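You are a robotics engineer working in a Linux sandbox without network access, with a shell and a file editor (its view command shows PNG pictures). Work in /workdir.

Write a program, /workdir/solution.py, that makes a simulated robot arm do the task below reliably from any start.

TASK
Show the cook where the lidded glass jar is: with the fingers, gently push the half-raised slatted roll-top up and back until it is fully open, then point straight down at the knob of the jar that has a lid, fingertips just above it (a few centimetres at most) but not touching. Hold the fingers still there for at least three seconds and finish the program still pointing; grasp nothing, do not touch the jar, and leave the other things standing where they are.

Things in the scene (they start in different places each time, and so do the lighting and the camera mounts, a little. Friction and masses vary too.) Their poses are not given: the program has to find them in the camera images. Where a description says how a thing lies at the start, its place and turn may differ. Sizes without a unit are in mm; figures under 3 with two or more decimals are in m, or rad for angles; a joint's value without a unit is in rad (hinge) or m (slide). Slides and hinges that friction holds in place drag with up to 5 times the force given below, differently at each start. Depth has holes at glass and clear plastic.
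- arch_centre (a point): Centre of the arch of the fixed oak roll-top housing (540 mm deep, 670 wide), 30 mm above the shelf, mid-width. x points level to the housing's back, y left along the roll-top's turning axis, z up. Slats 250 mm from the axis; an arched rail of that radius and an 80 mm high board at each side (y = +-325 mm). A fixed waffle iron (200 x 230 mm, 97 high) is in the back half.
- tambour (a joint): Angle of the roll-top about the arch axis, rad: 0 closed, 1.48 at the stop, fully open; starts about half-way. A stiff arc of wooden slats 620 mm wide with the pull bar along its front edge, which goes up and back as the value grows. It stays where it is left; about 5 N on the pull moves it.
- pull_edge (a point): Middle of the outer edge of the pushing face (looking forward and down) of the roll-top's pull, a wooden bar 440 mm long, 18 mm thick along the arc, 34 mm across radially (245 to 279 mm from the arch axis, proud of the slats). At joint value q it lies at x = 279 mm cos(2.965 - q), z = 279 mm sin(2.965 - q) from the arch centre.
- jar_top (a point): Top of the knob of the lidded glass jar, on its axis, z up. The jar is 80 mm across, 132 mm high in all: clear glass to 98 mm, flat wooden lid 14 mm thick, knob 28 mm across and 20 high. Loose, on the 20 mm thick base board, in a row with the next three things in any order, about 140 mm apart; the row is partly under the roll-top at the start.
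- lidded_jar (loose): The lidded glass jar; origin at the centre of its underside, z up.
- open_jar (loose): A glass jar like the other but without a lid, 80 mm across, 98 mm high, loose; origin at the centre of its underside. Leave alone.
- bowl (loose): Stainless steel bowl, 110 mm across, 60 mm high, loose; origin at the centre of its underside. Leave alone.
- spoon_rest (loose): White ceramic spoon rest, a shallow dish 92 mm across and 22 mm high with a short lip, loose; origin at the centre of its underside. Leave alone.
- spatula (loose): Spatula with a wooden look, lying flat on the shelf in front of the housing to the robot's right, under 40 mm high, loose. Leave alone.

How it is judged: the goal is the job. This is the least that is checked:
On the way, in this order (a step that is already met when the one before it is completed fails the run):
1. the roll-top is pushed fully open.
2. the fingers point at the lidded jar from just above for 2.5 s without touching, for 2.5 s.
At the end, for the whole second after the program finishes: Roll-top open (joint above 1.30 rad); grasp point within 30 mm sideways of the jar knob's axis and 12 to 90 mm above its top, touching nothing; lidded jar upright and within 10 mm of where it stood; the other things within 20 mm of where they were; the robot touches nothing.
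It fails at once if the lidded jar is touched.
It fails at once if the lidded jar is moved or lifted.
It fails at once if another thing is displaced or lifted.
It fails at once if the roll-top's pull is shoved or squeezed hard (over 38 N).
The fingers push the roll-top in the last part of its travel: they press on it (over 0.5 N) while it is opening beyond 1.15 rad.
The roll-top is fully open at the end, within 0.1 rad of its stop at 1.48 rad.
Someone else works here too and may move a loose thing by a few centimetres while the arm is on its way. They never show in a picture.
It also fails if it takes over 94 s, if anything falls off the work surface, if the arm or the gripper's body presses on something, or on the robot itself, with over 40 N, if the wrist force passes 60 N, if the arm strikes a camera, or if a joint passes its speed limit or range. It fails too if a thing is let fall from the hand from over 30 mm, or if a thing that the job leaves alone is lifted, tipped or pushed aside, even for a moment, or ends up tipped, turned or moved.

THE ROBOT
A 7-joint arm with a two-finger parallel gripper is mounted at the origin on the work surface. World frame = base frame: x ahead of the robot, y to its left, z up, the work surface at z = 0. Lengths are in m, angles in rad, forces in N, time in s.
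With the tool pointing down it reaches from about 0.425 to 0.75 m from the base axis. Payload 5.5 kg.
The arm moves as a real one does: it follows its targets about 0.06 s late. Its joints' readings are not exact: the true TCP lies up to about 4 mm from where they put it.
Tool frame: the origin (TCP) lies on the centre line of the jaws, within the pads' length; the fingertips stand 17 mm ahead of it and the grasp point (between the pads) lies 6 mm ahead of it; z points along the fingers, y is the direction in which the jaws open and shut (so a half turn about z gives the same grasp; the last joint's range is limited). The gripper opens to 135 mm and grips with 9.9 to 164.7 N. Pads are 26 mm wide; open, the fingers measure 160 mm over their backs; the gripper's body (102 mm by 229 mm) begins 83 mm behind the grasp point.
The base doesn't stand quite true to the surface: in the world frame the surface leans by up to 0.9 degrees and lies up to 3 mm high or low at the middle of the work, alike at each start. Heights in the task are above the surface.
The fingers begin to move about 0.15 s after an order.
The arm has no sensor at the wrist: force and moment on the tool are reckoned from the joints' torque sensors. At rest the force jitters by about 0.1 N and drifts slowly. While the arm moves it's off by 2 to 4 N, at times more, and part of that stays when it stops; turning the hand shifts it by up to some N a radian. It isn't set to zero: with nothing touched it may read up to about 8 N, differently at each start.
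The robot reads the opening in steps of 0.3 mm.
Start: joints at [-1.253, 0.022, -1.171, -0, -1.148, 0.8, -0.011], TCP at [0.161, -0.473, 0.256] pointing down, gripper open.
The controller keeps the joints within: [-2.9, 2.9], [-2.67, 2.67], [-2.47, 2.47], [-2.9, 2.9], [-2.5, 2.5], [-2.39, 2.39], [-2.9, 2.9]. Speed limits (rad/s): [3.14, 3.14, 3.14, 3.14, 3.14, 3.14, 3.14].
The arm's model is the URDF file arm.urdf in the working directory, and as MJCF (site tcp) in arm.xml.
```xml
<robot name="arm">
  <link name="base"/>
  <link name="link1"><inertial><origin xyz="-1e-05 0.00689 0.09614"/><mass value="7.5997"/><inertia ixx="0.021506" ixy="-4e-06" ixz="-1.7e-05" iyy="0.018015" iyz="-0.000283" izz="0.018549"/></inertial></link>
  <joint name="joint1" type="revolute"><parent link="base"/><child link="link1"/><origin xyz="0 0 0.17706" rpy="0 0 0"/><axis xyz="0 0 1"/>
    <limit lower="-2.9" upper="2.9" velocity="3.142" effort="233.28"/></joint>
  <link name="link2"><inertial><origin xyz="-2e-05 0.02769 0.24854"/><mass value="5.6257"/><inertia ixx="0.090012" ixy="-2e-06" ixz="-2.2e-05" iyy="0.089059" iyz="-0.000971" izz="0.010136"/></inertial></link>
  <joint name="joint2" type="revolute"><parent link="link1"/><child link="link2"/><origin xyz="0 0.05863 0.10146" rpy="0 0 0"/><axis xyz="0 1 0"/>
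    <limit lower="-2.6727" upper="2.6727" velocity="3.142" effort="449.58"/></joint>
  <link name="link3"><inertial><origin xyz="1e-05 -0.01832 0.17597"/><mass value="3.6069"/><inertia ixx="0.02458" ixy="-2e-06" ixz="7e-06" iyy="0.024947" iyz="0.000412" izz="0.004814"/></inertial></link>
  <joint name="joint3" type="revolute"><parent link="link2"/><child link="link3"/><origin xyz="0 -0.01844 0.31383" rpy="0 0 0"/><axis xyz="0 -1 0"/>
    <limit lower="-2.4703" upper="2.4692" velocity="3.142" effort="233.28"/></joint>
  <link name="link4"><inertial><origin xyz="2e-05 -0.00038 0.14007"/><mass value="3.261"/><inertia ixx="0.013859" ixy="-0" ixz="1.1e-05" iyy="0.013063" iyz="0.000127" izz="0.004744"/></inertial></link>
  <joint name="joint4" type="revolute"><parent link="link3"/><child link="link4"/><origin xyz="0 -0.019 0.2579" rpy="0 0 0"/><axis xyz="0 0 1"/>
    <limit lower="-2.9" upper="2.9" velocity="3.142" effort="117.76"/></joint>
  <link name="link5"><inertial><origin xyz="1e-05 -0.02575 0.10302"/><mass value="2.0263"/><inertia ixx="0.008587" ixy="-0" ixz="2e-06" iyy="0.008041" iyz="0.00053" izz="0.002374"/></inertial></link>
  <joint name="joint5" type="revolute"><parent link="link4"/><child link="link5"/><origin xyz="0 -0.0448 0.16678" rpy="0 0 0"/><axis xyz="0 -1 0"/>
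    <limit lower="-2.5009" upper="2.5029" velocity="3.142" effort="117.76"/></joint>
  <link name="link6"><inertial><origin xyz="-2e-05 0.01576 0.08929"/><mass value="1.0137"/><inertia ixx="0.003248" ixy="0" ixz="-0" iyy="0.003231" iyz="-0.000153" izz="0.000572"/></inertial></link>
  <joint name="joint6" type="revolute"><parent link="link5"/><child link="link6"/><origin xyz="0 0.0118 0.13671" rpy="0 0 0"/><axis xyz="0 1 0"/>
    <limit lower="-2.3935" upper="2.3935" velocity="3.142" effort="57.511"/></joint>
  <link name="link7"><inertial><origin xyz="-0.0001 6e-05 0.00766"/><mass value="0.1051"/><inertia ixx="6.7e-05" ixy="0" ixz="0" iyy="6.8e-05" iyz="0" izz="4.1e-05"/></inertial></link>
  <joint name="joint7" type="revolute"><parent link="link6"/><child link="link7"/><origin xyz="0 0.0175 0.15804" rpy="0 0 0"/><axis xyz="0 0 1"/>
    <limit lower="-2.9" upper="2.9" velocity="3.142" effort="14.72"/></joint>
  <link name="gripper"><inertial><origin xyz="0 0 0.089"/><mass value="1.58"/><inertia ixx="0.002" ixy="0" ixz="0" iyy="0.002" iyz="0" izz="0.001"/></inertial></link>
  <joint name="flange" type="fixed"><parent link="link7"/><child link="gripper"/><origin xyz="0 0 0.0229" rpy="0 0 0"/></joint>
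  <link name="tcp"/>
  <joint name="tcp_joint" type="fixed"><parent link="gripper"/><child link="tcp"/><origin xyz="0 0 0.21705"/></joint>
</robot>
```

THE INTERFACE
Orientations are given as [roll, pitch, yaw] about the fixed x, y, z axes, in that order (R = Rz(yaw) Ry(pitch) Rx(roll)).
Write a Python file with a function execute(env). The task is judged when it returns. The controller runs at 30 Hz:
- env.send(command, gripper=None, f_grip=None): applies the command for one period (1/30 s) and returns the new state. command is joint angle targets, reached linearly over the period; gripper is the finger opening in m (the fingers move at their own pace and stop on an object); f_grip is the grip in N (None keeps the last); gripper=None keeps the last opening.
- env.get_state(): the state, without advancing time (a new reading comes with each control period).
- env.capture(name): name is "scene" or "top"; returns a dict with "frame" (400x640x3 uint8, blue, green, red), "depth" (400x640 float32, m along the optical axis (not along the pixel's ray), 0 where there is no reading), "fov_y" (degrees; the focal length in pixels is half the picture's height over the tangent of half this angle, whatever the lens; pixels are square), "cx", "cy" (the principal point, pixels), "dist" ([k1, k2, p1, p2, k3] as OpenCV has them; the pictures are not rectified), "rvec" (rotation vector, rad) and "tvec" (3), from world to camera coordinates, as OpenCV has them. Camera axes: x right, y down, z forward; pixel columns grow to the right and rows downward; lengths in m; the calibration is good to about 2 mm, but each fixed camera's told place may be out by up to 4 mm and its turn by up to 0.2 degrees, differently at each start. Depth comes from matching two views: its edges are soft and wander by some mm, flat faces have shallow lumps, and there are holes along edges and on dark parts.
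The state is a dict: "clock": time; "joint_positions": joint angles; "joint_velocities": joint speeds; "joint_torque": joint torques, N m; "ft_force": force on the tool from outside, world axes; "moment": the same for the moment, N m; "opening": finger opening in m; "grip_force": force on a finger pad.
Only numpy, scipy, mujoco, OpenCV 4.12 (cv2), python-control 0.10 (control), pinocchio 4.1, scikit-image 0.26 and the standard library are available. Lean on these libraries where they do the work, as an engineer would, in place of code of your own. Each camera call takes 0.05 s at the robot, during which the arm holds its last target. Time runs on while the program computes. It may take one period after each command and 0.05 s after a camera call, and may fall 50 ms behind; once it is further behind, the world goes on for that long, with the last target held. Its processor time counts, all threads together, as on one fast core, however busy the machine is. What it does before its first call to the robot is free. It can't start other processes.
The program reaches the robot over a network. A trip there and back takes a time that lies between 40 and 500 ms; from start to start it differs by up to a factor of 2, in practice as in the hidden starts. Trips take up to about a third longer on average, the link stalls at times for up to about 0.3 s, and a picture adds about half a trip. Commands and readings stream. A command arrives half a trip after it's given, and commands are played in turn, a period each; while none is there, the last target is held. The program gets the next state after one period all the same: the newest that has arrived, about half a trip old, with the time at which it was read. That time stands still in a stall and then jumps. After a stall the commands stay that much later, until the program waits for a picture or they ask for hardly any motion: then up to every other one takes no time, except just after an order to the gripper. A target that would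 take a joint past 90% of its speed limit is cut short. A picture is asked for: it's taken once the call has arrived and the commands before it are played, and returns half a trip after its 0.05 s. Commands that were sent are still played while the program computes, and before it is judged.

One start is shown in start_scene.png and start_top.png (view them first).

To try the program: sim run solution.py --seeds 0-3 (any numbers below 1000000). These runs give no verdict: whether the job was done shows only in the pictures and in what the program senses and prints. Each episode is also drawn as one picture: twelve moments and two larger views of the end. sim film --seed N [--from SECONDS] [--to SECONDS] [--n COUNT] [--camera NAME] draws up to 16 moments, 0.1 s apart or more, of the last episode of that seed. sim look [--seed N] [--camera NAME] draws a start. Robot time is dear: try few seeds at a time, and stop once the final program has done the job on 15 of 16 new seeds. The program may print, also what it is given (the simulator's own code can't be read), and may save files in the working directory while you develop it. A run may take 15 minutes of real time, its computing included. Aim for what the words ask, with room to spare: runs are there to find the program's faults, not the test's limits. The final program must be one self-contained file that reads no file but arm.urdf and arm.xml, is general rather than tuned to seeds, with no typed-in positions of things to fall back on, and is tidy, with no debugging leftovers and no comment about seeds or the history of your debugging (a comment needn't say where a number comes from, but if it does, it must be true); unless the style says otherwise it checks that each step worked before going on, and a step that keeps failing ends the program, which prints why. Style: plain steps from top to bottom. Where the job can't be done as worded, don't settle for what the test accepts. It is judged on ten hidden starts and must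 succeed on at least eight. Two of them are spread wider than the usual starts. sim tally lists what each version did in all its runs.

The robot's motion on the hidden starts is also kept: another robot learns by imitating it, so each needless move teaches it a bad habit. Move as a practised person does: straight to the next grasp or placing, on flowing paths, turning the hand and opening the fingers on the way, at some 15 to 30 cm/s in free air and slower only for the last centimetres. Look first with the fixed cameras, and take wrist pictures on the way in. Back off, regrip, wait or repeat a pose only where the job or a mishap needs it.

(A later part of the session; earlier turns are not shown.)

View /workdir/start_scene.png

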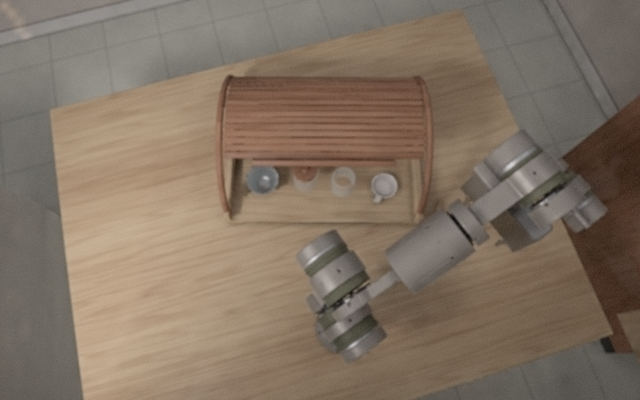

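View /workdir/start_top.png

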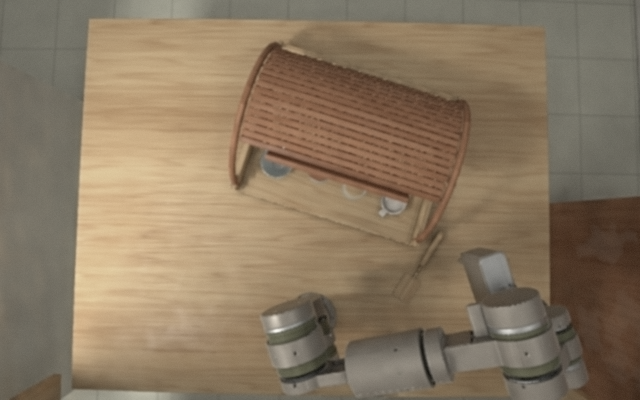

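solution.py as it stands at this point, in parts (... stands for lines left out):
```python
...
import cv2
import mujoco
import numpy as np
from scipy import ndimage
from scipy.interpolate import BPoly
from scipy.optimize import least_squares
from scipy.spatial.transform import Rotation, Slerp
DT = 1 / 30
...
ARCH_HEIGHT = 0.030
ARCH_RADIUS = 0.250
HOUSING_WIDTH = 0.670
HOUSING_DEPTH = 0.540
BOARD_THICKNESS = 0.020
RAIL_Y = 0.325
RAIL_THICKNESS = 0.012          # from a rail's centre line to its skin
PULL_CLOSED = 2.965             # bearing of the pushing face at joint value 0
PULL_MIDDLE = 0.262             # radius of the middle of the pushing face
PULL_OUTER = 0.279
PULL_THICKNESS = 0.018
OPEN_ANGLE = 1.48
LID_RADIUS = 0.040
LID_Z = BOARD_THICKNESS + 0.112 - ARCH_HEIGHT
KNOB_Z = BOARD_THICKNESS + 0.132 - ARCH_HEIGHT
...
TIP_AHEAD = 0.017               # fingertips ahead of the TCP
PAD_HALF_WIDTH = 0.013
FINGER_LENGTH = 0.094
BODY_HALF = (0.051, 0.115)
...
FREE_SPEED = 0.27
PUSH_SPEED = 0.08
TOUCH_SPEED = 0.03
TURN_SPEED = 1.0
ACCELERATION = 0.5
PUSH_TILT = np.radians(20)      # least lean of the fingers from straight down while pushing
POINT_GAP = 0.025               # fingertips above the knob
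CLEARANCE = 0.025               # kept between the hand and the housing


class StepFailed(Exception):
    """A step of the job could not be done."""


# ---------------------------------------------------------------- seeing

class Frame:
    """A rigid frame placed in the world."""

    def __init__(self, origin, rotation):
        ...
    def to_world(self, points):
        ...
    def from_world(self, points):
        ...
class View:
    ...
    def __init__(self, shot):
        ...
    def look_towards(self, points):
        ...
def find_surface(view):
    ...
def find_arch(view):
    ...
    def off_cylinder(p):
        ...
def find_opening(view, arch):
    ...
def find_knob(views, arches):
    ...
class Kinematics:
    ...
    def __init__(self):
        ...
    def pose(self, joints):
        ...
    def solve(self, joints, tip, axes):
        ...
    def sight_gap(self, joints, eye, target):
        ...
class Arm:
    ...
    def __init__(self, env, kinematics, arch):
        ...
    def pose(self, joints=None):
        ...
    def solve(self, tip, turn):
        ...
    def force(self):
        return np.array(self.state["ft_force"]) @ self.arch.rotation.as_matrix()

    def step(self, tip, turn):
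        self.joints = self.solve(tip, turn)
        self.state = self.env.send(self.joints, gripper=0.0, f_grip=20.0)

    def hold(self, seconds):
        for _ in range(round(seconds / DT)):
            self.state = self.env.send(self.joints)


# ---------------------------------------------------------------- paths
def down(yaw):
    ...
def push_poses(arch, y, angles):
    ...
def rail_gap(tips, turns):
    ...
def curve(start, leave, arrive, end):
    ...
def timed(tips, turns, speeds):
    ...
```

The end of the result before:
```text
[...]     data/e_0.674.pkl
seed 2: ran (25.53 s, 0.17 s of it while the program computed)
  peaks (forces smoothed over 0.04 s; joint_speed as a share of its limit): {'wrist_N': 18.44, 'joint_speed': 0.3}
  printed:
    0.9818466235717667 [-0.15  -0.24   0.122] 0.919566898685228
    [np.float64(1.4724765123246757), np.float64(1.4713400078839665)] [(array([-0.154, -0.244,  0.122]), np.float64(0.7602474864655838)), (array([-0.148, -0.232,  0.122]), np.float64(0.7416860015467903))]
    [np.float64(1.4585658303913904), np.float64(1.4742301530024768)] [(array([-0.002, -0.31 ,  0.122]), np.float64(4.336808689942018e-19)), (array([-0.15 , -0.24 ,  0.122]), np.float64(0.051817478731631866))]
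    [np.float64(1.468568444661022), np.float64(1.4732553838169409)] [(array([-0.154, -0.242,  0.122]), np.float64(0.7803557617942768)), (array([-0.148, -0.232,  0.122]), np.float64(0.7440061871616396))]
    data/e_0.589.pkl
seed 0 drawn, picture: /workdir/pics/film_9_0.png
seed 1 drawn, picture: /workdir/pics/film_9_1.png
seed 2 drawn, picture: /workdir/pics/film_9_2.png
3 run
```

```bash
cd /workdir; cat > pl.py <<'E'
import pickle,sys,numpy as np
import matplotlib; matplotlib.use('Agg'); import matplotlib.pyplot as plt
fs=sys.argv[1:];fig,ax=plt.subplots(len(fs),3,figsize=(20,4*len(fs)),squeeze=False)
for a,f in zip(ax,fs):
    L,_,q0=pickle.load(open(f,'rb'));L=L[L[:,0]<4]
    q=2.965-np.arctan2(L[:,4],L[:,2]);qc=2.965-np.arctan2(L[:,7],L[:,5]);b=2.965-q
    ft=-(L[:,8]*np.sin(b)-L[:,10]*np.cos(b));fr=L[:,8]*np.cos(b)+L[:,10]*np.sin(b)
    a[0].plot(L[:,1],np.c_[ft,fr,L[:,9],q*10,qc*10,L[:,11]*100]);a[1].plot(q,np.c_[ft,fr],'.-');a[1].set_xlim(q0-.1,1.55);a[1].axvline(q0)
    a[2].plot((q-1.48)*262,ft,'.-');a[2].plot((qc-1.48)*262,ft,'.-');a[2].set_xlim(-20,15)
    for x in a:x.grid()
plt.tight_layout();plt.savefig('a.png',dpi=80)
E
python3 pl.py data/e_0.631.pkl data/e_0.674.pkl data/e_0.589.pkl
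```

View /workdir/a.png

View /workdir/pics/film_9_2.png

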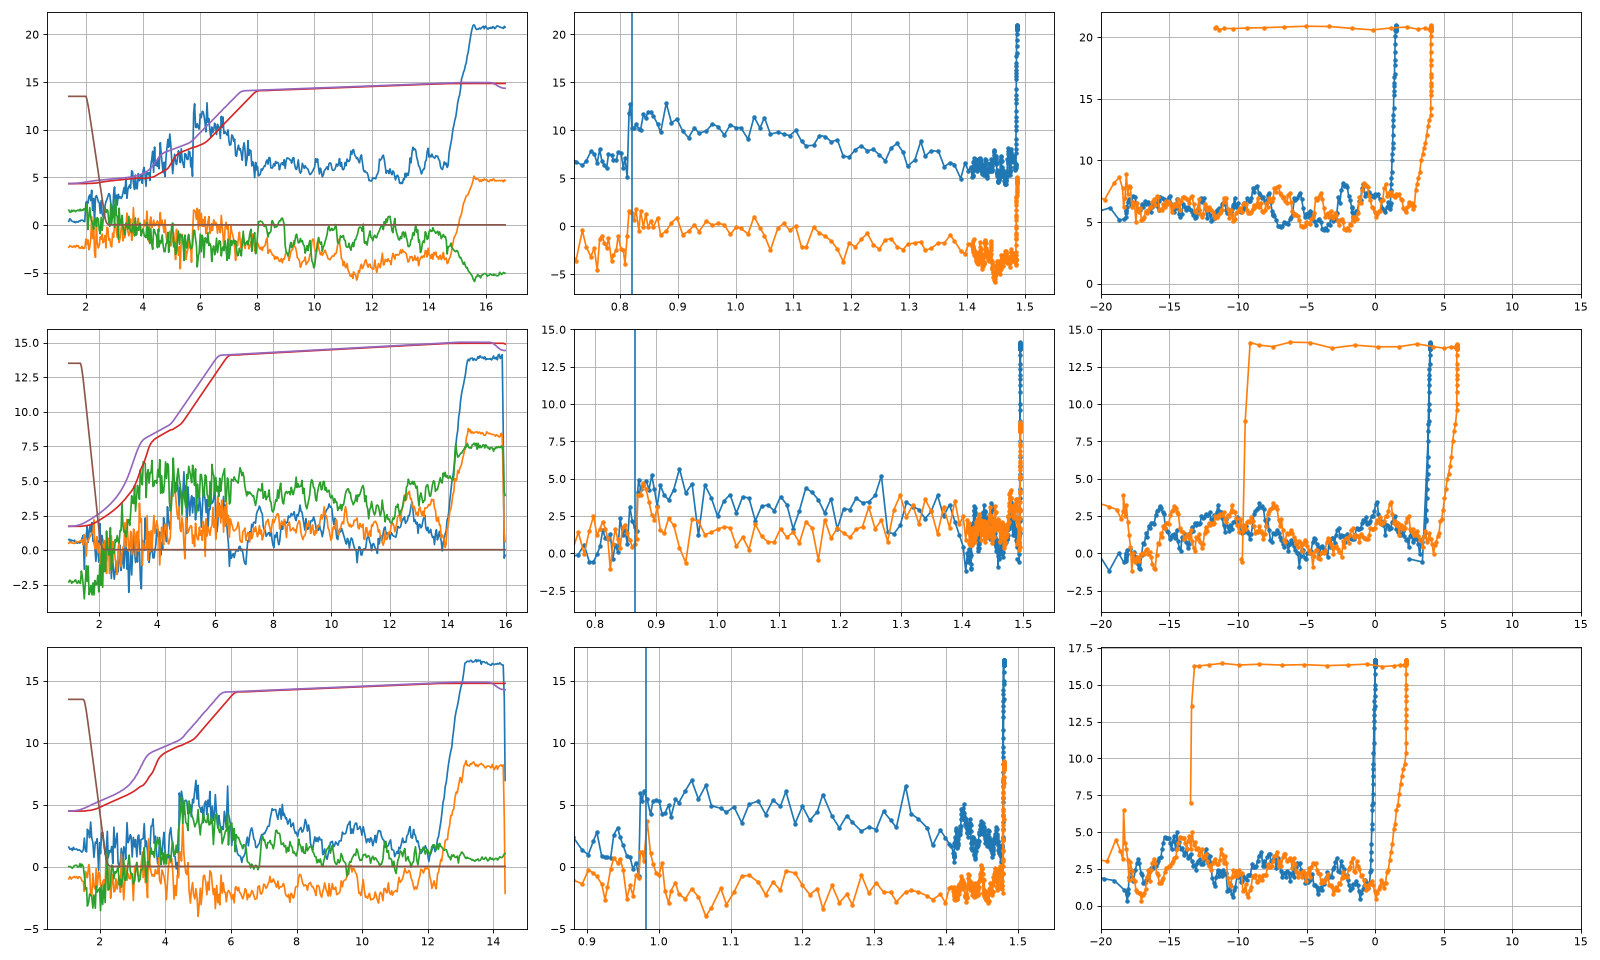

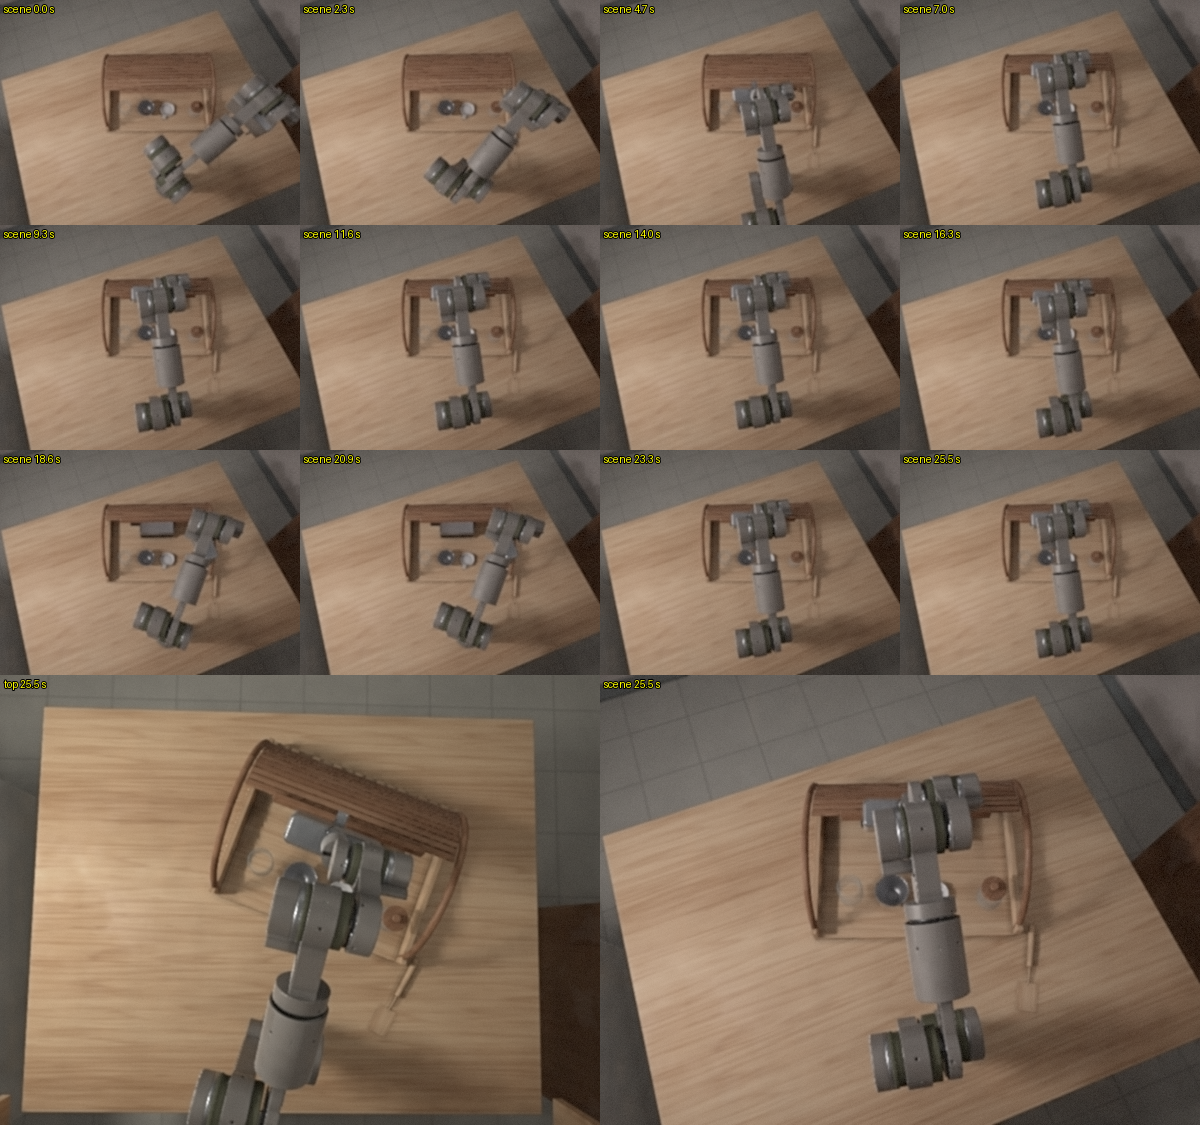

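```bash
cd /workdir; python3 - <<'E'
s=open('solution.py').read()
s=s.replace('''

class StepFailed''','''
# Forces
STOP_MARGIN = 0.025             # the last radians before the stop are crept through
STOP_RISE = 6.0                 # rise in force that marks the stop
STOP_STIFFNESS = 5500.0         # N/m, of the arm against the stop
GENTLE_FORCE = 24.0
JAM_FORCE = 32.0
BUMP_FORCE = 15.0

# Checks
CAMERAS = ("scene", "top")
OPEN_TOLERANCE = 0.05
LID_SHARE = 0.5                 # share of the lid that must be seen to trust its place
TRIES = 3


class StepFailed''')
s=s.replace('''    def hold(self''','''    def move(self, tips, turns, speeds, force_limit=BUMP_FORCE):
        """Follow a path; returns the change in force at each period on the way."""
        before, felt = self.force(), []
        for tip, turn in timed(tips, turns, speeds):
            self.step(tip, turn)
            felt.append(self.force() - before)
            if np.linalg.norm(np.mean(felt[-3:], axis=0)) > force_limit:
                raise StepFailed(f"the hand met more than {force_limit:.0f} N on its way")
        return np.array(felt)

    def hold(self''')
s+='''

def slowing(tips, distance, speed):
    """Free-air speed along a path, and the given one within this distance of its end."""
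    return np.where(np.linalg.norm(tips - tips[-1], axis=1) < distance, speed, FREE_SPEED)


# ---------------------------------------------------------------- steps

def survey(env):
    """Each camera's picture and arch frame, the roll-top's angle, and the time a picture takes."""
    for _ in range(TRIES):
        shots, clocks = {}, []
        for name in CAMERAS:
            shots[name] = env.capture(name)
            clocks.append(env.get_state()["clock"])
        views = {name: View(shot) for name, shot in shots.items()}
        arches = {name: find_arch(view) for name, view in views.items()}
        found = [name for name in CAMERAS if arches[name] is not None]
        angle = mean_opening({name: views[name] for name in found}, arches)
        if angle is not None:
            arches = {name: arches[name] or arches[found[0]] for name in CAMERAS}
            return views, arches, angle, max(clocks[1] - clocks[0], 0.3)
    raise StepFailed("the roll-top was not found in the pictures")


def mean_opening(views, arches):
    angles = [find_opening(view, arches[name]) for name, view in views.items()]
    angles = [angle for angle in angles if angle is not None]
    return np.mean(angles) if angles else None


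def sight_gaps(arm, joints, views, knob):
    """For each camera, by how much its line of sight to the knob misses the arm."""
    return {name: arm.kinematics.sight_gap(joints, view.camera.origin, arm.arch.to_world(knob))
            for name, view in views.items()}


def choose_push_place(arm, views, knob):
    """The place along the pull, near its middle, at which the arm will leave the jar in view."""
    costs = {}
    for y in np.linspace(-0.18, 0.18, 13):
        tips, turns = push_poses(arm.arch, y, OPEN_ANGLE)
        try:
            joints = arm.solve(tips[0], turns[0])
        except StepFailed:
            continue
        gap = max(sight_gaps(arm, joints, views, knob).values())
        costs[y] = abs(y) + 10 * max(0.06 - gap, 0)
    if not costs:
        raise StepFailed("the roll-top's stop is out of reach")
    return min(costs, key=costs.get)


def push_open(arm, y, angle, delay):
    """Sweep in to the pull, carry it along its arc, creep up to the stop and let go."""
    # One flowing path, slow where the fingers meet the pull.
    near_stop = OPEN_ANGLE - STOP_MARGIN
    angles = np.linspace(angle - 0.05, near_stop, 80)
    tips, turns = push_poses(arm.arch, y, angles)
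    speeds = np.where(angles < angle + 0.03, TOUCH_SPEED, PUSH_SPEED)
    start, backward = arm.pose(), (tips[0] - tips[1]) / np.linalg.norm(tips[0] - tips[1])
    way_in = curve(start, (tips[0] - start[0]) / 4, 0.08 * backward, (tips[0], turns[0]))
    felt = arm.move(np.r_[way_in[0][:-1], tips], Rotation.concatenate([way_in[1][:-1], turns]),
                    np.r_[np.full(len(way_in[0]) - 1, FREE_SPEED), speeds], JAM_FORCE)

    # The stop is felt late, so creep no faster than keeps the force gentle in the meantime.
    drag = max(-np.median(felt[-15:, 0]), 4.0)
    speed = max((GENTLE_FORCE - drag - STOP_RISE) / (STOP_STIFFNESS * delay), 0.001)
    angle, pushes = near_stop, list(felt[-1, 0] - felt[-10:, 0] - arm.force()[0])
    while pushes[-1] < np.median(pushes) + STOP_RISE and angle < OPEN_ANGLE + 0.06:
        clock = arm.state["clock"]
        tips, turns = push_poses(arm.arch, y, angle)
        arm.step(tips[0], turns[0])
        if arm.state["clock"] > clock:
            pushes.append(-arm.force()[0])
            angle += speed * DT / PULL_MIDDLE
    arm.move(*push_poses(arm.arch, y, np.linspace(angle, angle - 0.08, 10)), FREE_SPEED, np.inf)


def look_again(env, arm, views, arches, knob):
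    """New pictures, the camera with the clearer view first: roll-top angle, knob, share seen."""
    gaps, fresh = sight_gaps(arm, arm.joints, views, knob), {}
    for name in sorted(gaps, key=gaps.get, reverse=True):
        fresh[name] = View(env.capture(name))
        angle = mean_opening(fresh, arches)
        knob, share = find_knob(fresh, arches)
        if angle is not None and share >= LID_SHARE:
            break
    arm.state = env.get_state()
    return angle, knob, share


def point_at(arm, knob):
    """Bring the fingertips down over the knob, turning the hand no more than the rails require."""
    start, tip = arm.pose(), knob + [0, 0, POINT_GAP]
    jaws = start[1].apply([0, 1, 0])
    yaw_now = np.arctan2(-jaws[0], jaws[1])
    yaw = min(yaw_now + np.arange(-16, 17) * 0.1,
              key=lambda a: abs(a - yaw_now) + 200 * max(CLEARANCE - rail_gap(tip, down(a)), 0))
    leave = np.array([-0.04, (tip[1] - start[0][1]) / 4, 0])
    tips, turns = curve(start, leave, np.array([0, 0, 0.07]), (tip, down(yaw)))
    arm.move(tips, turns, slowing(tips, 0.02, 0.06))
    return tip


def show_jar(env):
    kinematics = Kinematics()

    # 1. Find the housing, the roll-top's angle and the jar.
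    views, arches, angle, delay = survey(env)
    arch = Frame(np.mean([a.origin for a in arches.values()], axis=0),
                 Rotation.concatenate([a.rotation for a in arches.values()]).mean())
    knob, _ = find_knob(views, arches)
    arm = Arm(env, kinematics, arch)

    # 2. Push the roll-top open. The picture that checks it also shows where the jar is now.
    y = choose_push_place(arm, views, knob)
    for _ in range(TRIES):
        push_open(arm, y, angle, delay)
        angle, knob, share = look_again(env, arm, views, arches, knob)
        if angle is None:
            raise StepFailed("the pull cannot be seen after the push")
        if angle > OPEN_ANGLE - OPEN_TOLERANCE:
            break
    else:
        raise StepFailed(f"the roll-top stays at {angle:.2f} rad")
    print(f"Roll-top open at {angle:.2f} rad.")

    # 3. If the arm hides the jar, move aside and look again.
    for side in (-1, 1) if y > 0 else (1, -1):
        if share >= LID_SHARE:
            break
        tips, turns = push_poses(arch, 0.2 * side, OPEN_ANGLE - 0.2)
        away = np.array([-0.03, 0, 0])
        arm.move(*curve(arm.pose(), away, away, (tips[0], turns[0])), FREE_SPEED)
        _, knob, share = look_again(env, arm, views, arches, knob)
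    if share < LID_SHARE:
        raise StepFailed("the lidded jar was not found")

    # 4. Point at the knob and hold still.
    tip = point_at(arm, knob)
    arm.hold(HOLD_TIME)
    miss = np.linalg.norm(arm.pose(arm.state["joint_positions"])[0] - tip)
    if miss > 0.005:
        raise StepFailed(f"the fingertips ended {1000 * miss:.0f} mm from their place over the knob")
    print(f"Pointing at the jar's knob, which is at {np.round(arch.to_world(knob), 3)}.")


def execute(env):
    try:
        show_jar(env)
    except StepFailed as reason:
        print(f"Stopped: {reason}.")
'''
s=s.replace("CLEARANCE = 0.025 ","HOLD_TIME = 3.5\nCLEARANCE = 0.025 ")
open('solution.py','w').write(s)
E
cat > devtail.py <<'E'

import pickle
_exec=execute
class W:
    def __init__(s,e):s.e=e;s.log=[];s.shots=[]
    def get_state(s):return s.e.get_state()
    def send(s,c,**k):
        st=s.e.send(c,**k);s.log.append((np.array(c),st));return st
    def capture(s,n):
        c=s.e.capture(n);s.shots.append((n,s.e.get_state()['clock'],c));return c
G={}
_pa=point_at
def point_at(arm,knob):
    G.update(arm=arm,knob=knob);G.setdefault('home',arm.pose());return _pa(arm,knob)
_sv=survey
def survey(env):
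    r=_sv(env);G['sv']=r;return r
def execute(env):
    np.set_printoptions(precision=3,suppress=True)
    w=W(env);_exec(w);n=len(w.log);print('t_end',env.get_state()['clock'],'shots',[(a,round(b,1)) for a,b,_ in w.shots])
    V,A,q0,delay=G['sv'];print('q0 %.3f delay %.2f'%(q0,delay),A['top'].origin,'first',*find_knob(V,A))
    if 'arm' in G:
        arm=G['arm'];print('rail gap %.3f'%rail_gap(*arm.pose()),'home',G['home'][0],'joints',arm.joints)
        w.capture('scene')
        arm.move(*curve(arm.pose(),np.array([0,0,.08]),np.array([-.05,0,0]),G['home']),.27)
        print('pointed',G['knob'],'after',*find_knob({c:View(w.capture(c)) for c in CAMERAS},A))
    fn='data/d_%.4f.pkl'%A['top'].origin[0];print(fn);pickle.dump((w.log[:n],w.shots),open(fn,'wb'))
E
cat solution.py devtail.py > dev.py; sim run dev.py --seeds 3-8
```

```text
seed 3: ran (23.85 s, 0.21 s of it while the program computed)
  peaks (forces smoothed over 0.04 s; joint_speed as a share of its limit): {'wrist_N': 18.42, 'joint_speed': 0.39}
  printed:
    Roll-top open at 1.45 rad.
    Pointing at the jar's knob, which is at [ 0.485 -0.224  0.157].
    t_end 18.0 shots [('scene', 0.5), ('top', 1.3), ('scene', 12.4)]
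    q0 0.850 delay 0.78 [ 0.629 -0.162  0.03 ] first [-0.138 -0.064  0.122] 0.836813611755607
    rail gap 0.134 home [-0.005  0.18   0.257] joints [-0.436  0.103 -1.212 -0.008 -1.086  0.744 -0.442]
    pointed [-0.144 -0.064  0.122] after [-0.14  -0.064  0.122] 0.8870843000773395
    data/d_0.6287.pkl
seed 4: ran (20.07 s, 0.15 s of it while the program computed)
  peaks (forces smoothed over 0.04 s; joint_speed as a share of its limit): {'wrist_N': 18.62, 'joint_speed': 0.31}
  printed:
    Roll-top open at 1.47 rad.
    Pointing at the jar's knob, which is at [0.52 0.08 0.15].
    t_end 15.4833 shots [('scene', 0.4), ('top', 0.9), ('scene', 10.2)]
    q0 0.857 delay 0.53 [0.649 0.005 0.027] first [-0.126  0.07   0.122] 0.8839907192575405
    rail gap 0.128 home [-0.005 -0.03   0.257] joints [ 0.144  0.086 -1.243 -0.002 -1.094  0.728  0.146]
    pointed [-0.13   0.07   0.122] after [-0.13   0.07   0.122] 0.8654292343387471
    data/d_0.6491.pkl
seed 5: ran (24.56 s, 0.16 s of it while the program computed)
  peaks (forces smoothed over 0.04 s; joint_speed as a share of its limit): {'wrist_N': 17.61, 'joint_speed': 0.36}
  printed:
    Roll-top open at 1.47 rad.
    Pointing at the jar's knob, which is at [ 0.492 -0.151  0.159].
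    t_end 18.8917 shots [('scene', 0.5), ('top', 1.1), ('top', 13.0)]
    q0 0.789 delay 0.65 [0.69  0.002 0.033] first [-0.138 -0.204  0.122] 0.754060324825986
    rail gap 0.026 home [-0.003  0.121  0.258] joints [-0.302  0.047 -1.266 -0.006 -1.091  0.743  0.61 ]
    pointed [-0.142 -0.206  0.122] after [-0.144 -0.204  0.122] 0.8221191028615622
    data/d_0.6895.pkl
seed 6: ran (20.52 s, 0.15 s of it while the program computed)
  peaks (forces smoothed over 0.04 s; joint_speed as a share of its limit): {'wrist_N': 19.12, 'joint_speed': 0.4}
  printed:
    Roll-top open at 1.46 rad.
    Pointing at the jar's knob, which is at [0.547 0.062 0.162].
    t_end 16.0417 shots [('scene', 0.3), ('top', 0.8), ('scene', 10.8)]
    q0 0.755 delay 0.44 [ 0.674 -0.019  0.035] first [-0.132  0.058  0.122] 0.5011600928074245
    rail gap 0.142 home [-0.004 -0.06   0.257] joints [ 0.107  0.154 -1.15  -0.005 -1.065  0.778  0.265]
    pointed [-0.138  0.056  0.122] after [-0.136  0.06   0.122] 0.8321732405259086
    data/d_0.6740.pkl
seed 7: ran (20.74 s, 0.11 s of it while the program computed)
  peaks (forces smoothed over 0.04 s; joint_speed as a share of its limit): {'wrist_N': 17.79, 'joint_speed': 0.33}
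  printed:
    Roll-top open at 1.46 rad.
    Pointing at the jar's knob, which is at [0.619 0.341 0.149].
    t_end 16.1333 shots [('scene', 0.3), ('top', 0.8), ('scene', 10.6)]
    q0 0.851 delay 0.44 [0.699 0.094 0.026] first [-0.142  0.212  0.122] 0.8352668213457075
    rail gap 0.028 home [-0.004  0.001  0.258] joints [ 0.496  0.626 -0.653 -0.001 -0.796  1.075  0.086]
    pointed [-0.144  0.216  0.122] after [-0.146  0.212  0.122] 0.8515081206496518
    data/d_0.6993.pkl
seed 8: ran (22.5 s, 0.16 s of it while the program computed)
  peaks (forces smoothed over 0.04 s; joint_speed as a share of its limit): {'wrist_N': 16.72, 'joint_speed': 0.42}
  printed:
    Roll-top open at 1.47 rad.
    Pointing at the jar's knob, which is at [0.513 0.078 0.151].
    t_end 17.0333 shots [('scene', 0.5), ('top', 1.1), ('top', 11.4)]
    q0 0.833 delay 0.66 [0.663 0.14  0.03 ] first [-0.144 -0.078  0.122] 0.8066511987625675
    rail gap 0.122 home [-0.009  0.181  0.258] joints [ 0.144  0.057 -1.275 -0.004 -1.077  0.739  0.242]
    pointed [-0.146 -0.076  0.122] after [-0.146 -0.078  0.122] 0.8576952822892498
    data/d_0.6632.pkl
seed 3 drawn, picture: /workdir/pics/film_15_3.png
seed 4 drawn, picture: /workdir/pics/film_15_4.png
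seed 5 drawn, picture: /workdir/pics/film_15_5.png
seed 6 drawn, picture: /workdir/pics/film_15_6.png
seed 7 drawn, picture: /workdir/pics/film_15_7.png
seed 8 drawn, picture: /workdir/pics/film_15_8.png
6 run
```

```bash
cd /workdir; cat > t3.py <<'E'
import pickle,glob,sys
from solution import *
import matplotlib; matplotlib.use('Agg'); import matplotlib.pyplot as plt
fs=sys.argv[1:];rows=[];K=Kinematics()
fig,ax=plt.subplots(len(fs),4,figsize=(22,3*len(fs)),squeeze=False)
def ortho(c,A):
    x,y=np.mgrid[0.05:-0.55:-.002,0.4:-0.5:-.002];P=A.to_world(np.dstack([x,y,0*x+.02])).reshape(-1,3)
    uv=cv2.projectPoints(P,np.array(c['rvec']),np.array(c['tvec']),View(c).lens,np.array(c['dist']))[0].reshape(*x.shape,2).astype(np.float32)
    return cv2.remap(c['frame'],uv[...,0],uv[...,1],cv2.INTER_CUBIC)
for a,f in zip(ax,fs):
    log,sh=pickle.load(open(f,'rb'));A={n:find_arch(View(c)) for n,_,c in sh[:2]}
    i0=ortho(sh[0][2],A['scene']);i1=ortho(sh[-2][2],A['scene'])
    rows.append(np.hstack([i0,i1,cv2.convertScaleAbs(cv2.absdiff(i0,i1),alpha=4),ortho(sh[-3][2],A['scene'])]))
    T=np.array([A['top'].from_world(K.pose(c)[0]) for c,_ in log]);t=np.array([s['clock'] for _,s in log])
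    a[0].plot(np.arange(len(T)-1)/30,np.linalg.norm(np.diff(T,axis=0),axis=1)*30);a[1].plot(t,[s['ft_force'] for _,s in log]);a[2].plot(t,[s['joint_velocities'] for _,s in log])
    a[3].plot(T[:,1],T[:,0]);a[3].plot(T[:,1],T[:,2]);a[3].set_aspect(1)
cv2.imwrite('b.png',np.vstack(rows));plt.tight_layout();plt.savefig('a.png',dpi=75)
E
python3 t3.py data/d_0.6287.pkl data/d_0.6491.pkl data/d_0.6895.pkl data/d_0.6740.pkl data/d_0.6993.pkl data/d_0.6632.pkl
```

View /workdir/a.png

View /workdir/b.png

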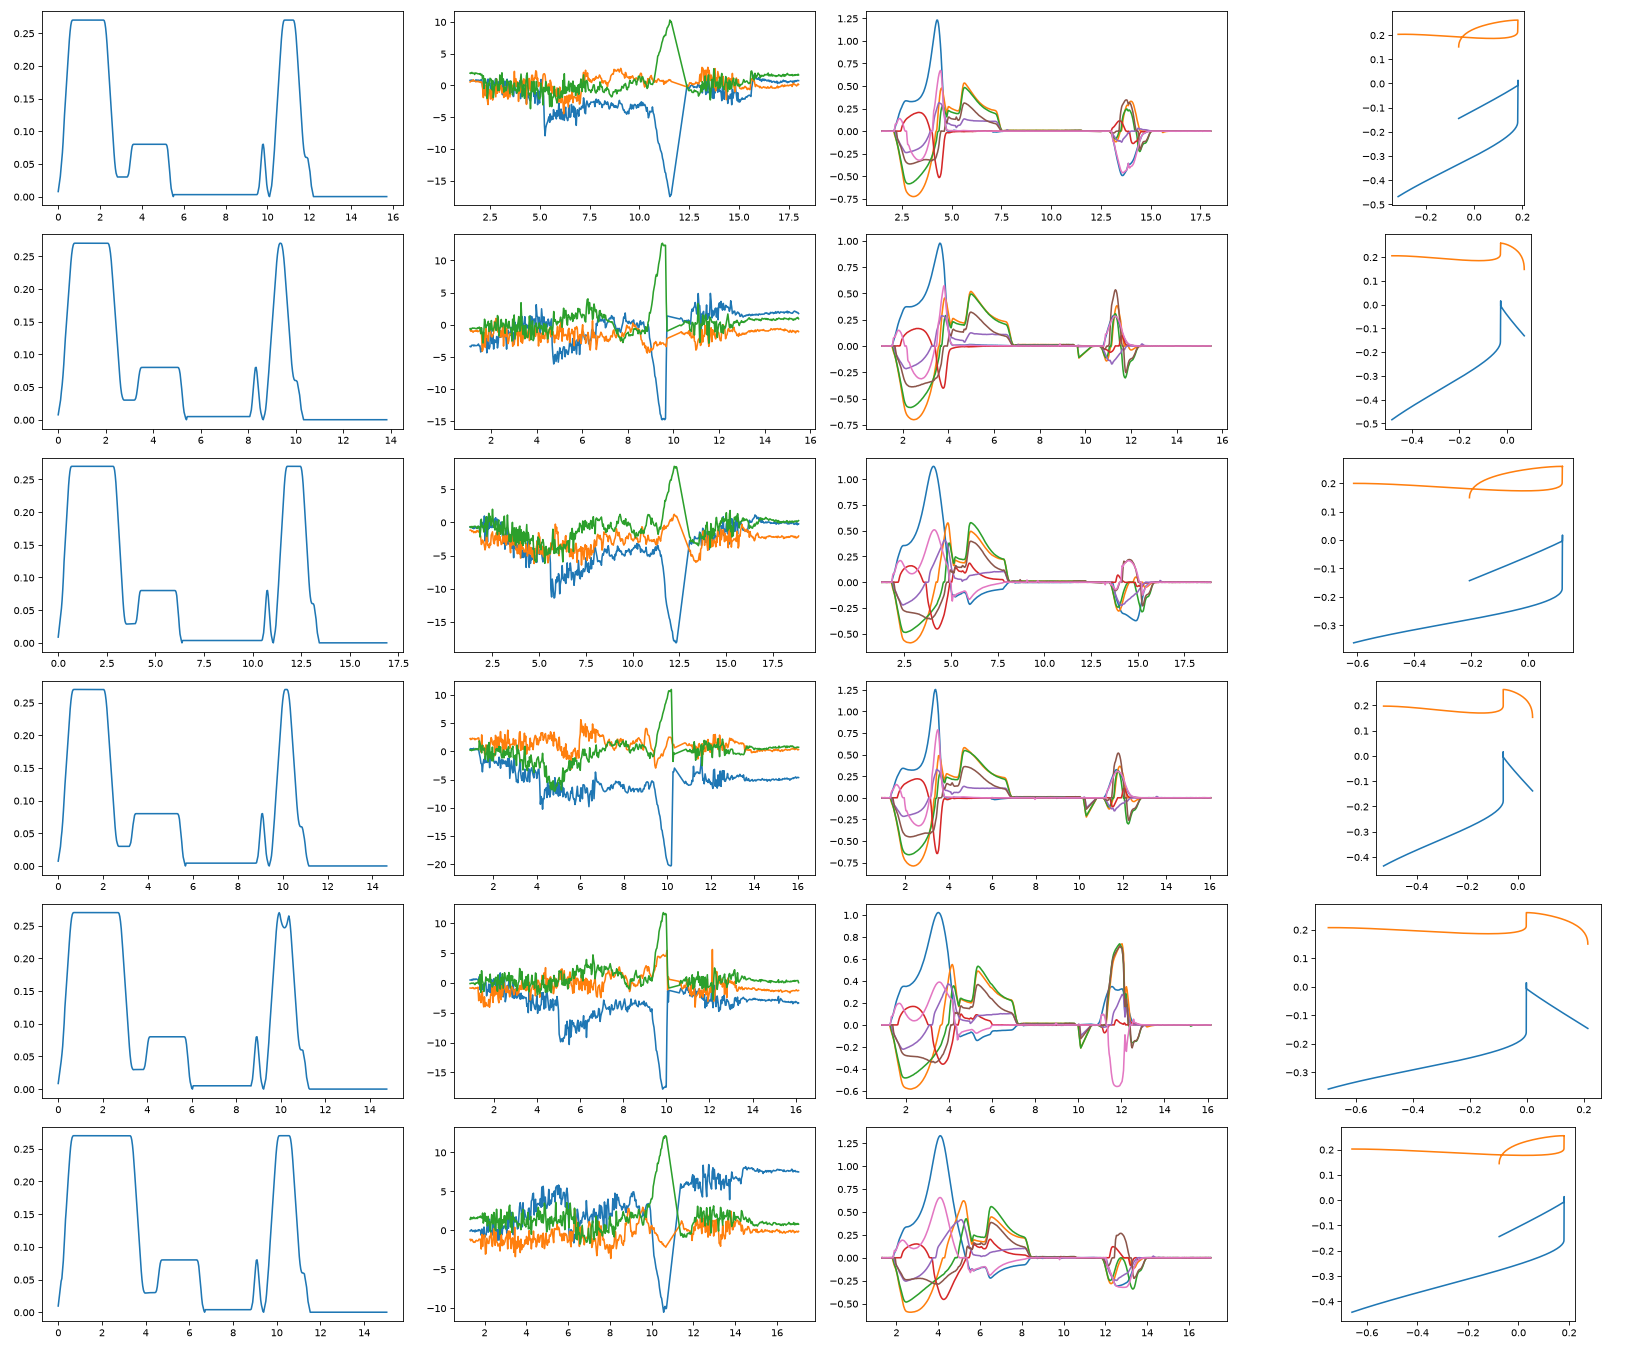

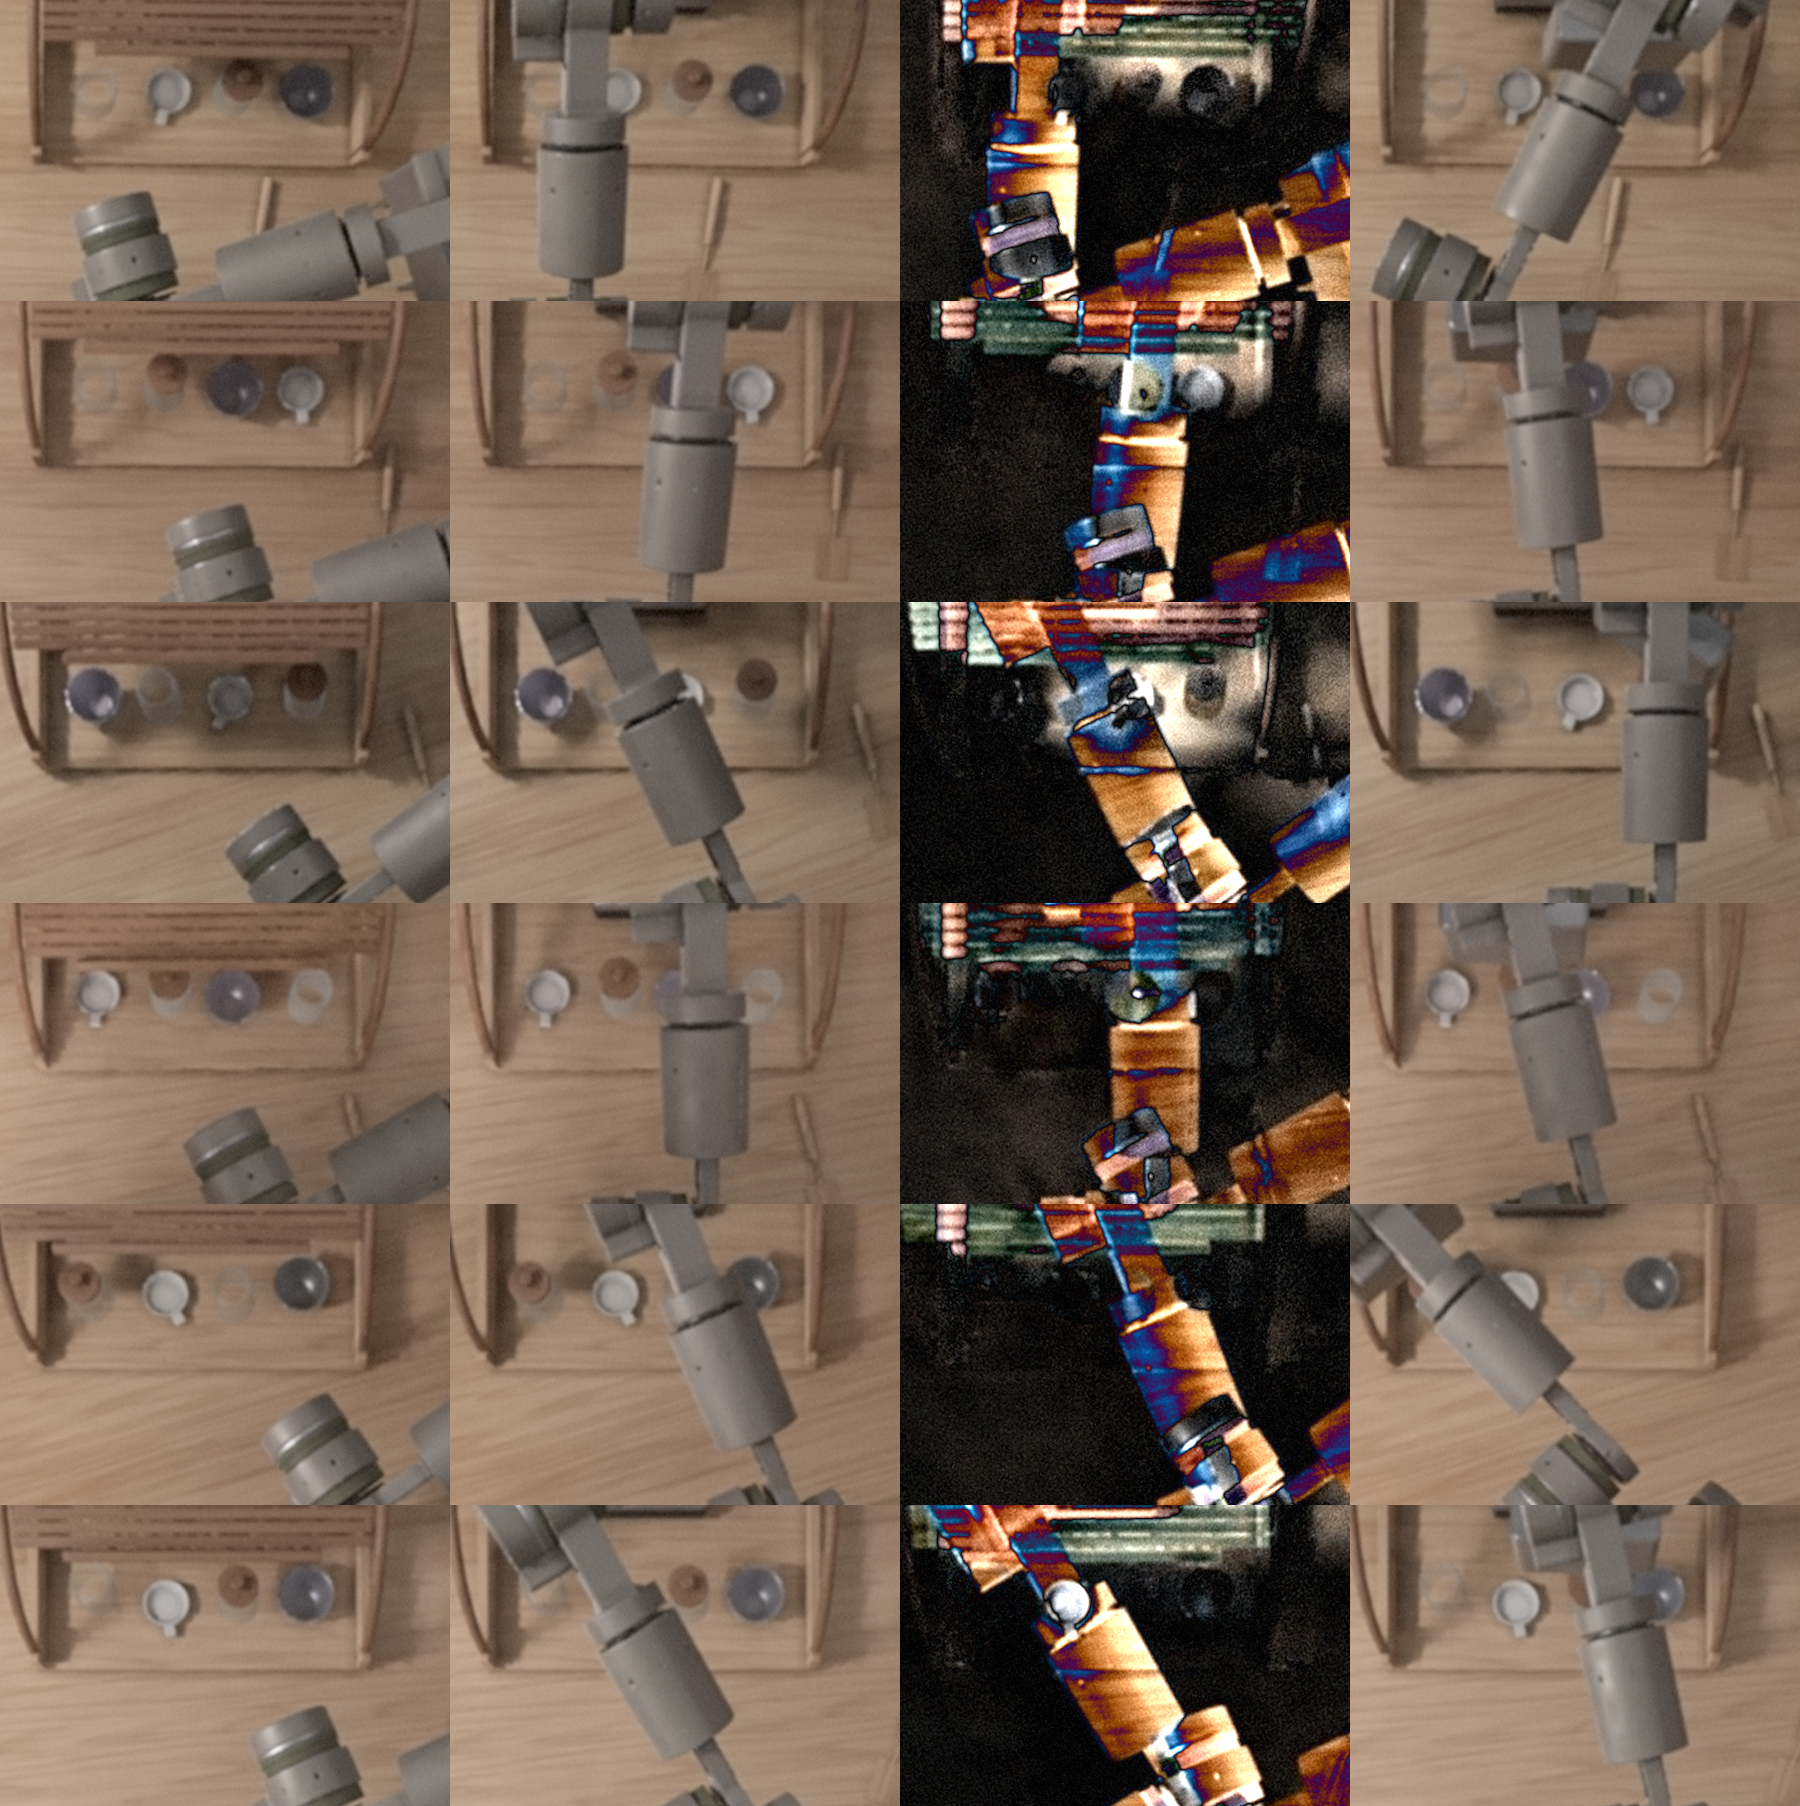

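```bash
cd /workdir; cat > t4.py <<'E'
import pickle,glob,sys
from solution import *
np.set_printoptions(precision=3,suppress=True,linewidth=200)
K=Kinematics()
for f in sys.argv[1:]:
    log,sh=pickle.load(open(f,'rb'));A={n:find_arch(View(c)) for n,_,c in sh[:2]}
    arch=Frame(np.mean([a.origin for a in A.values()],0),Rotation.concatenate([a.rotation for a in A.values()]).mean())
    E=[]
    for c,s in log:
        t,ax=K.pose(s['joint_positions']);E.append(arch.from_world(t-.013*ax[:,0]))
    E=np.array(E);q=2.965-np.arctan2(E[:,2],E[:,0])
    print(f,'stop mm %.1f'%((q.max()-1.48)*262),'z',arch.origin[2].round(4),'camdiff',A['scene'].origin-A['top'].origin,'final view',find_knob({'scene':View(sh[-3][2])},A))
    if '6993' in f:
        for c,s in log:
            if 11.95<s['clock']<12.35:print('   ',s['clock'],s['ft_force'],s['joint_velocities'])
E
python3 t4.py data/d_*.pkl
```

```text
data/d_0.6287.pkl stop mm 3.1 z 0.0341 camdiff [-0.002  0.004  0.008] final view (array([-0.244, -0.064,  0.122]), np.float64(2.6020852139652106e-18))
data/d_0.6491.pkl stop mm 3.5 z 0.0275 camdiff [-0.002  0.008  0.001] final view (array([-0.126,  0.066,  0.122]), np.float64(0.24129930394431554))
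data/d_0.6632.pkl stop mm -0.8 z 0.0277 camdiff [ 0.004 -0.002 -0.005] final view (array([-0.146, -0.084,  0.122]), np.float64(0.21809744779582363))
data/d_0.6740.pkl stop mm 4.4 z 0.0402 camdiff [0.    0.007 0.011] final view (array([-0.134,  0.048,  0.122]), np.float64(0.08430007733952048))
data/d_0.6895.pkl stop mm 5.8 z 0.0351 camdiff [-0.001  0.001  0.003] final view (array([-0.004, -0.214,  0.122]), np.float64(-3.8184286674936973e-19))
data/d_0.6993.pkl stop mm 4.3 z 0.0279 camdiff [-0.007 -0.003  0.005] final view (array([-0.266,  0.086,  0.122]), np.float64(8.601760105566838e-19))
    12.0333 [-2.798 -0.825 -0.516] [ 0.329  0.738  0.697  0.011  0.276  0.693 -0.513]
    12.0667 [-3.052 -1.57  -0.058] [ 0.319  0.703  0.635  0.008  0.276  0.639 -0.47 ]
    12.1 [-1.043 -0.29   0.053] [ 0.301  0.647  0.549  0.006  0.259  0.557 -0.413]
    12.1333 [-3.067  5.607 -1.272] [ 0.201  0.399  0.264  0.018  0.179  0.329 -0.25 ]
    12.1667 [-4.15  -1.201 -2.79 ] [ 0.1    0.234  0.185  0.013  0.072  0.168 -0.09 ]
    12.2 [-2.013 -3.064  0.8  ] [ 0.14   0.313  0.286  0.     0.11   0.224 -0.196]
    12.2333 [-0.421 -2.602  2.515] [ 0.182  0.347  0.245  0.002  0.156  0.236 -0.241]
    12.2667 [-2.596 -1.281  2.046] [ 0.187  0.317  0.151  0.     0.147  0.166 -0.167]
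    12.3 [-3.974 -0.973  1.489] [ 0.168  0.26   0.06   0.001  0.112  0.075 -0.112]
    12.3333 [-3.048  1.909 -0.425] [ 0.139  0.199 -0.005  0.017  0.073  0.    -0.072]
```

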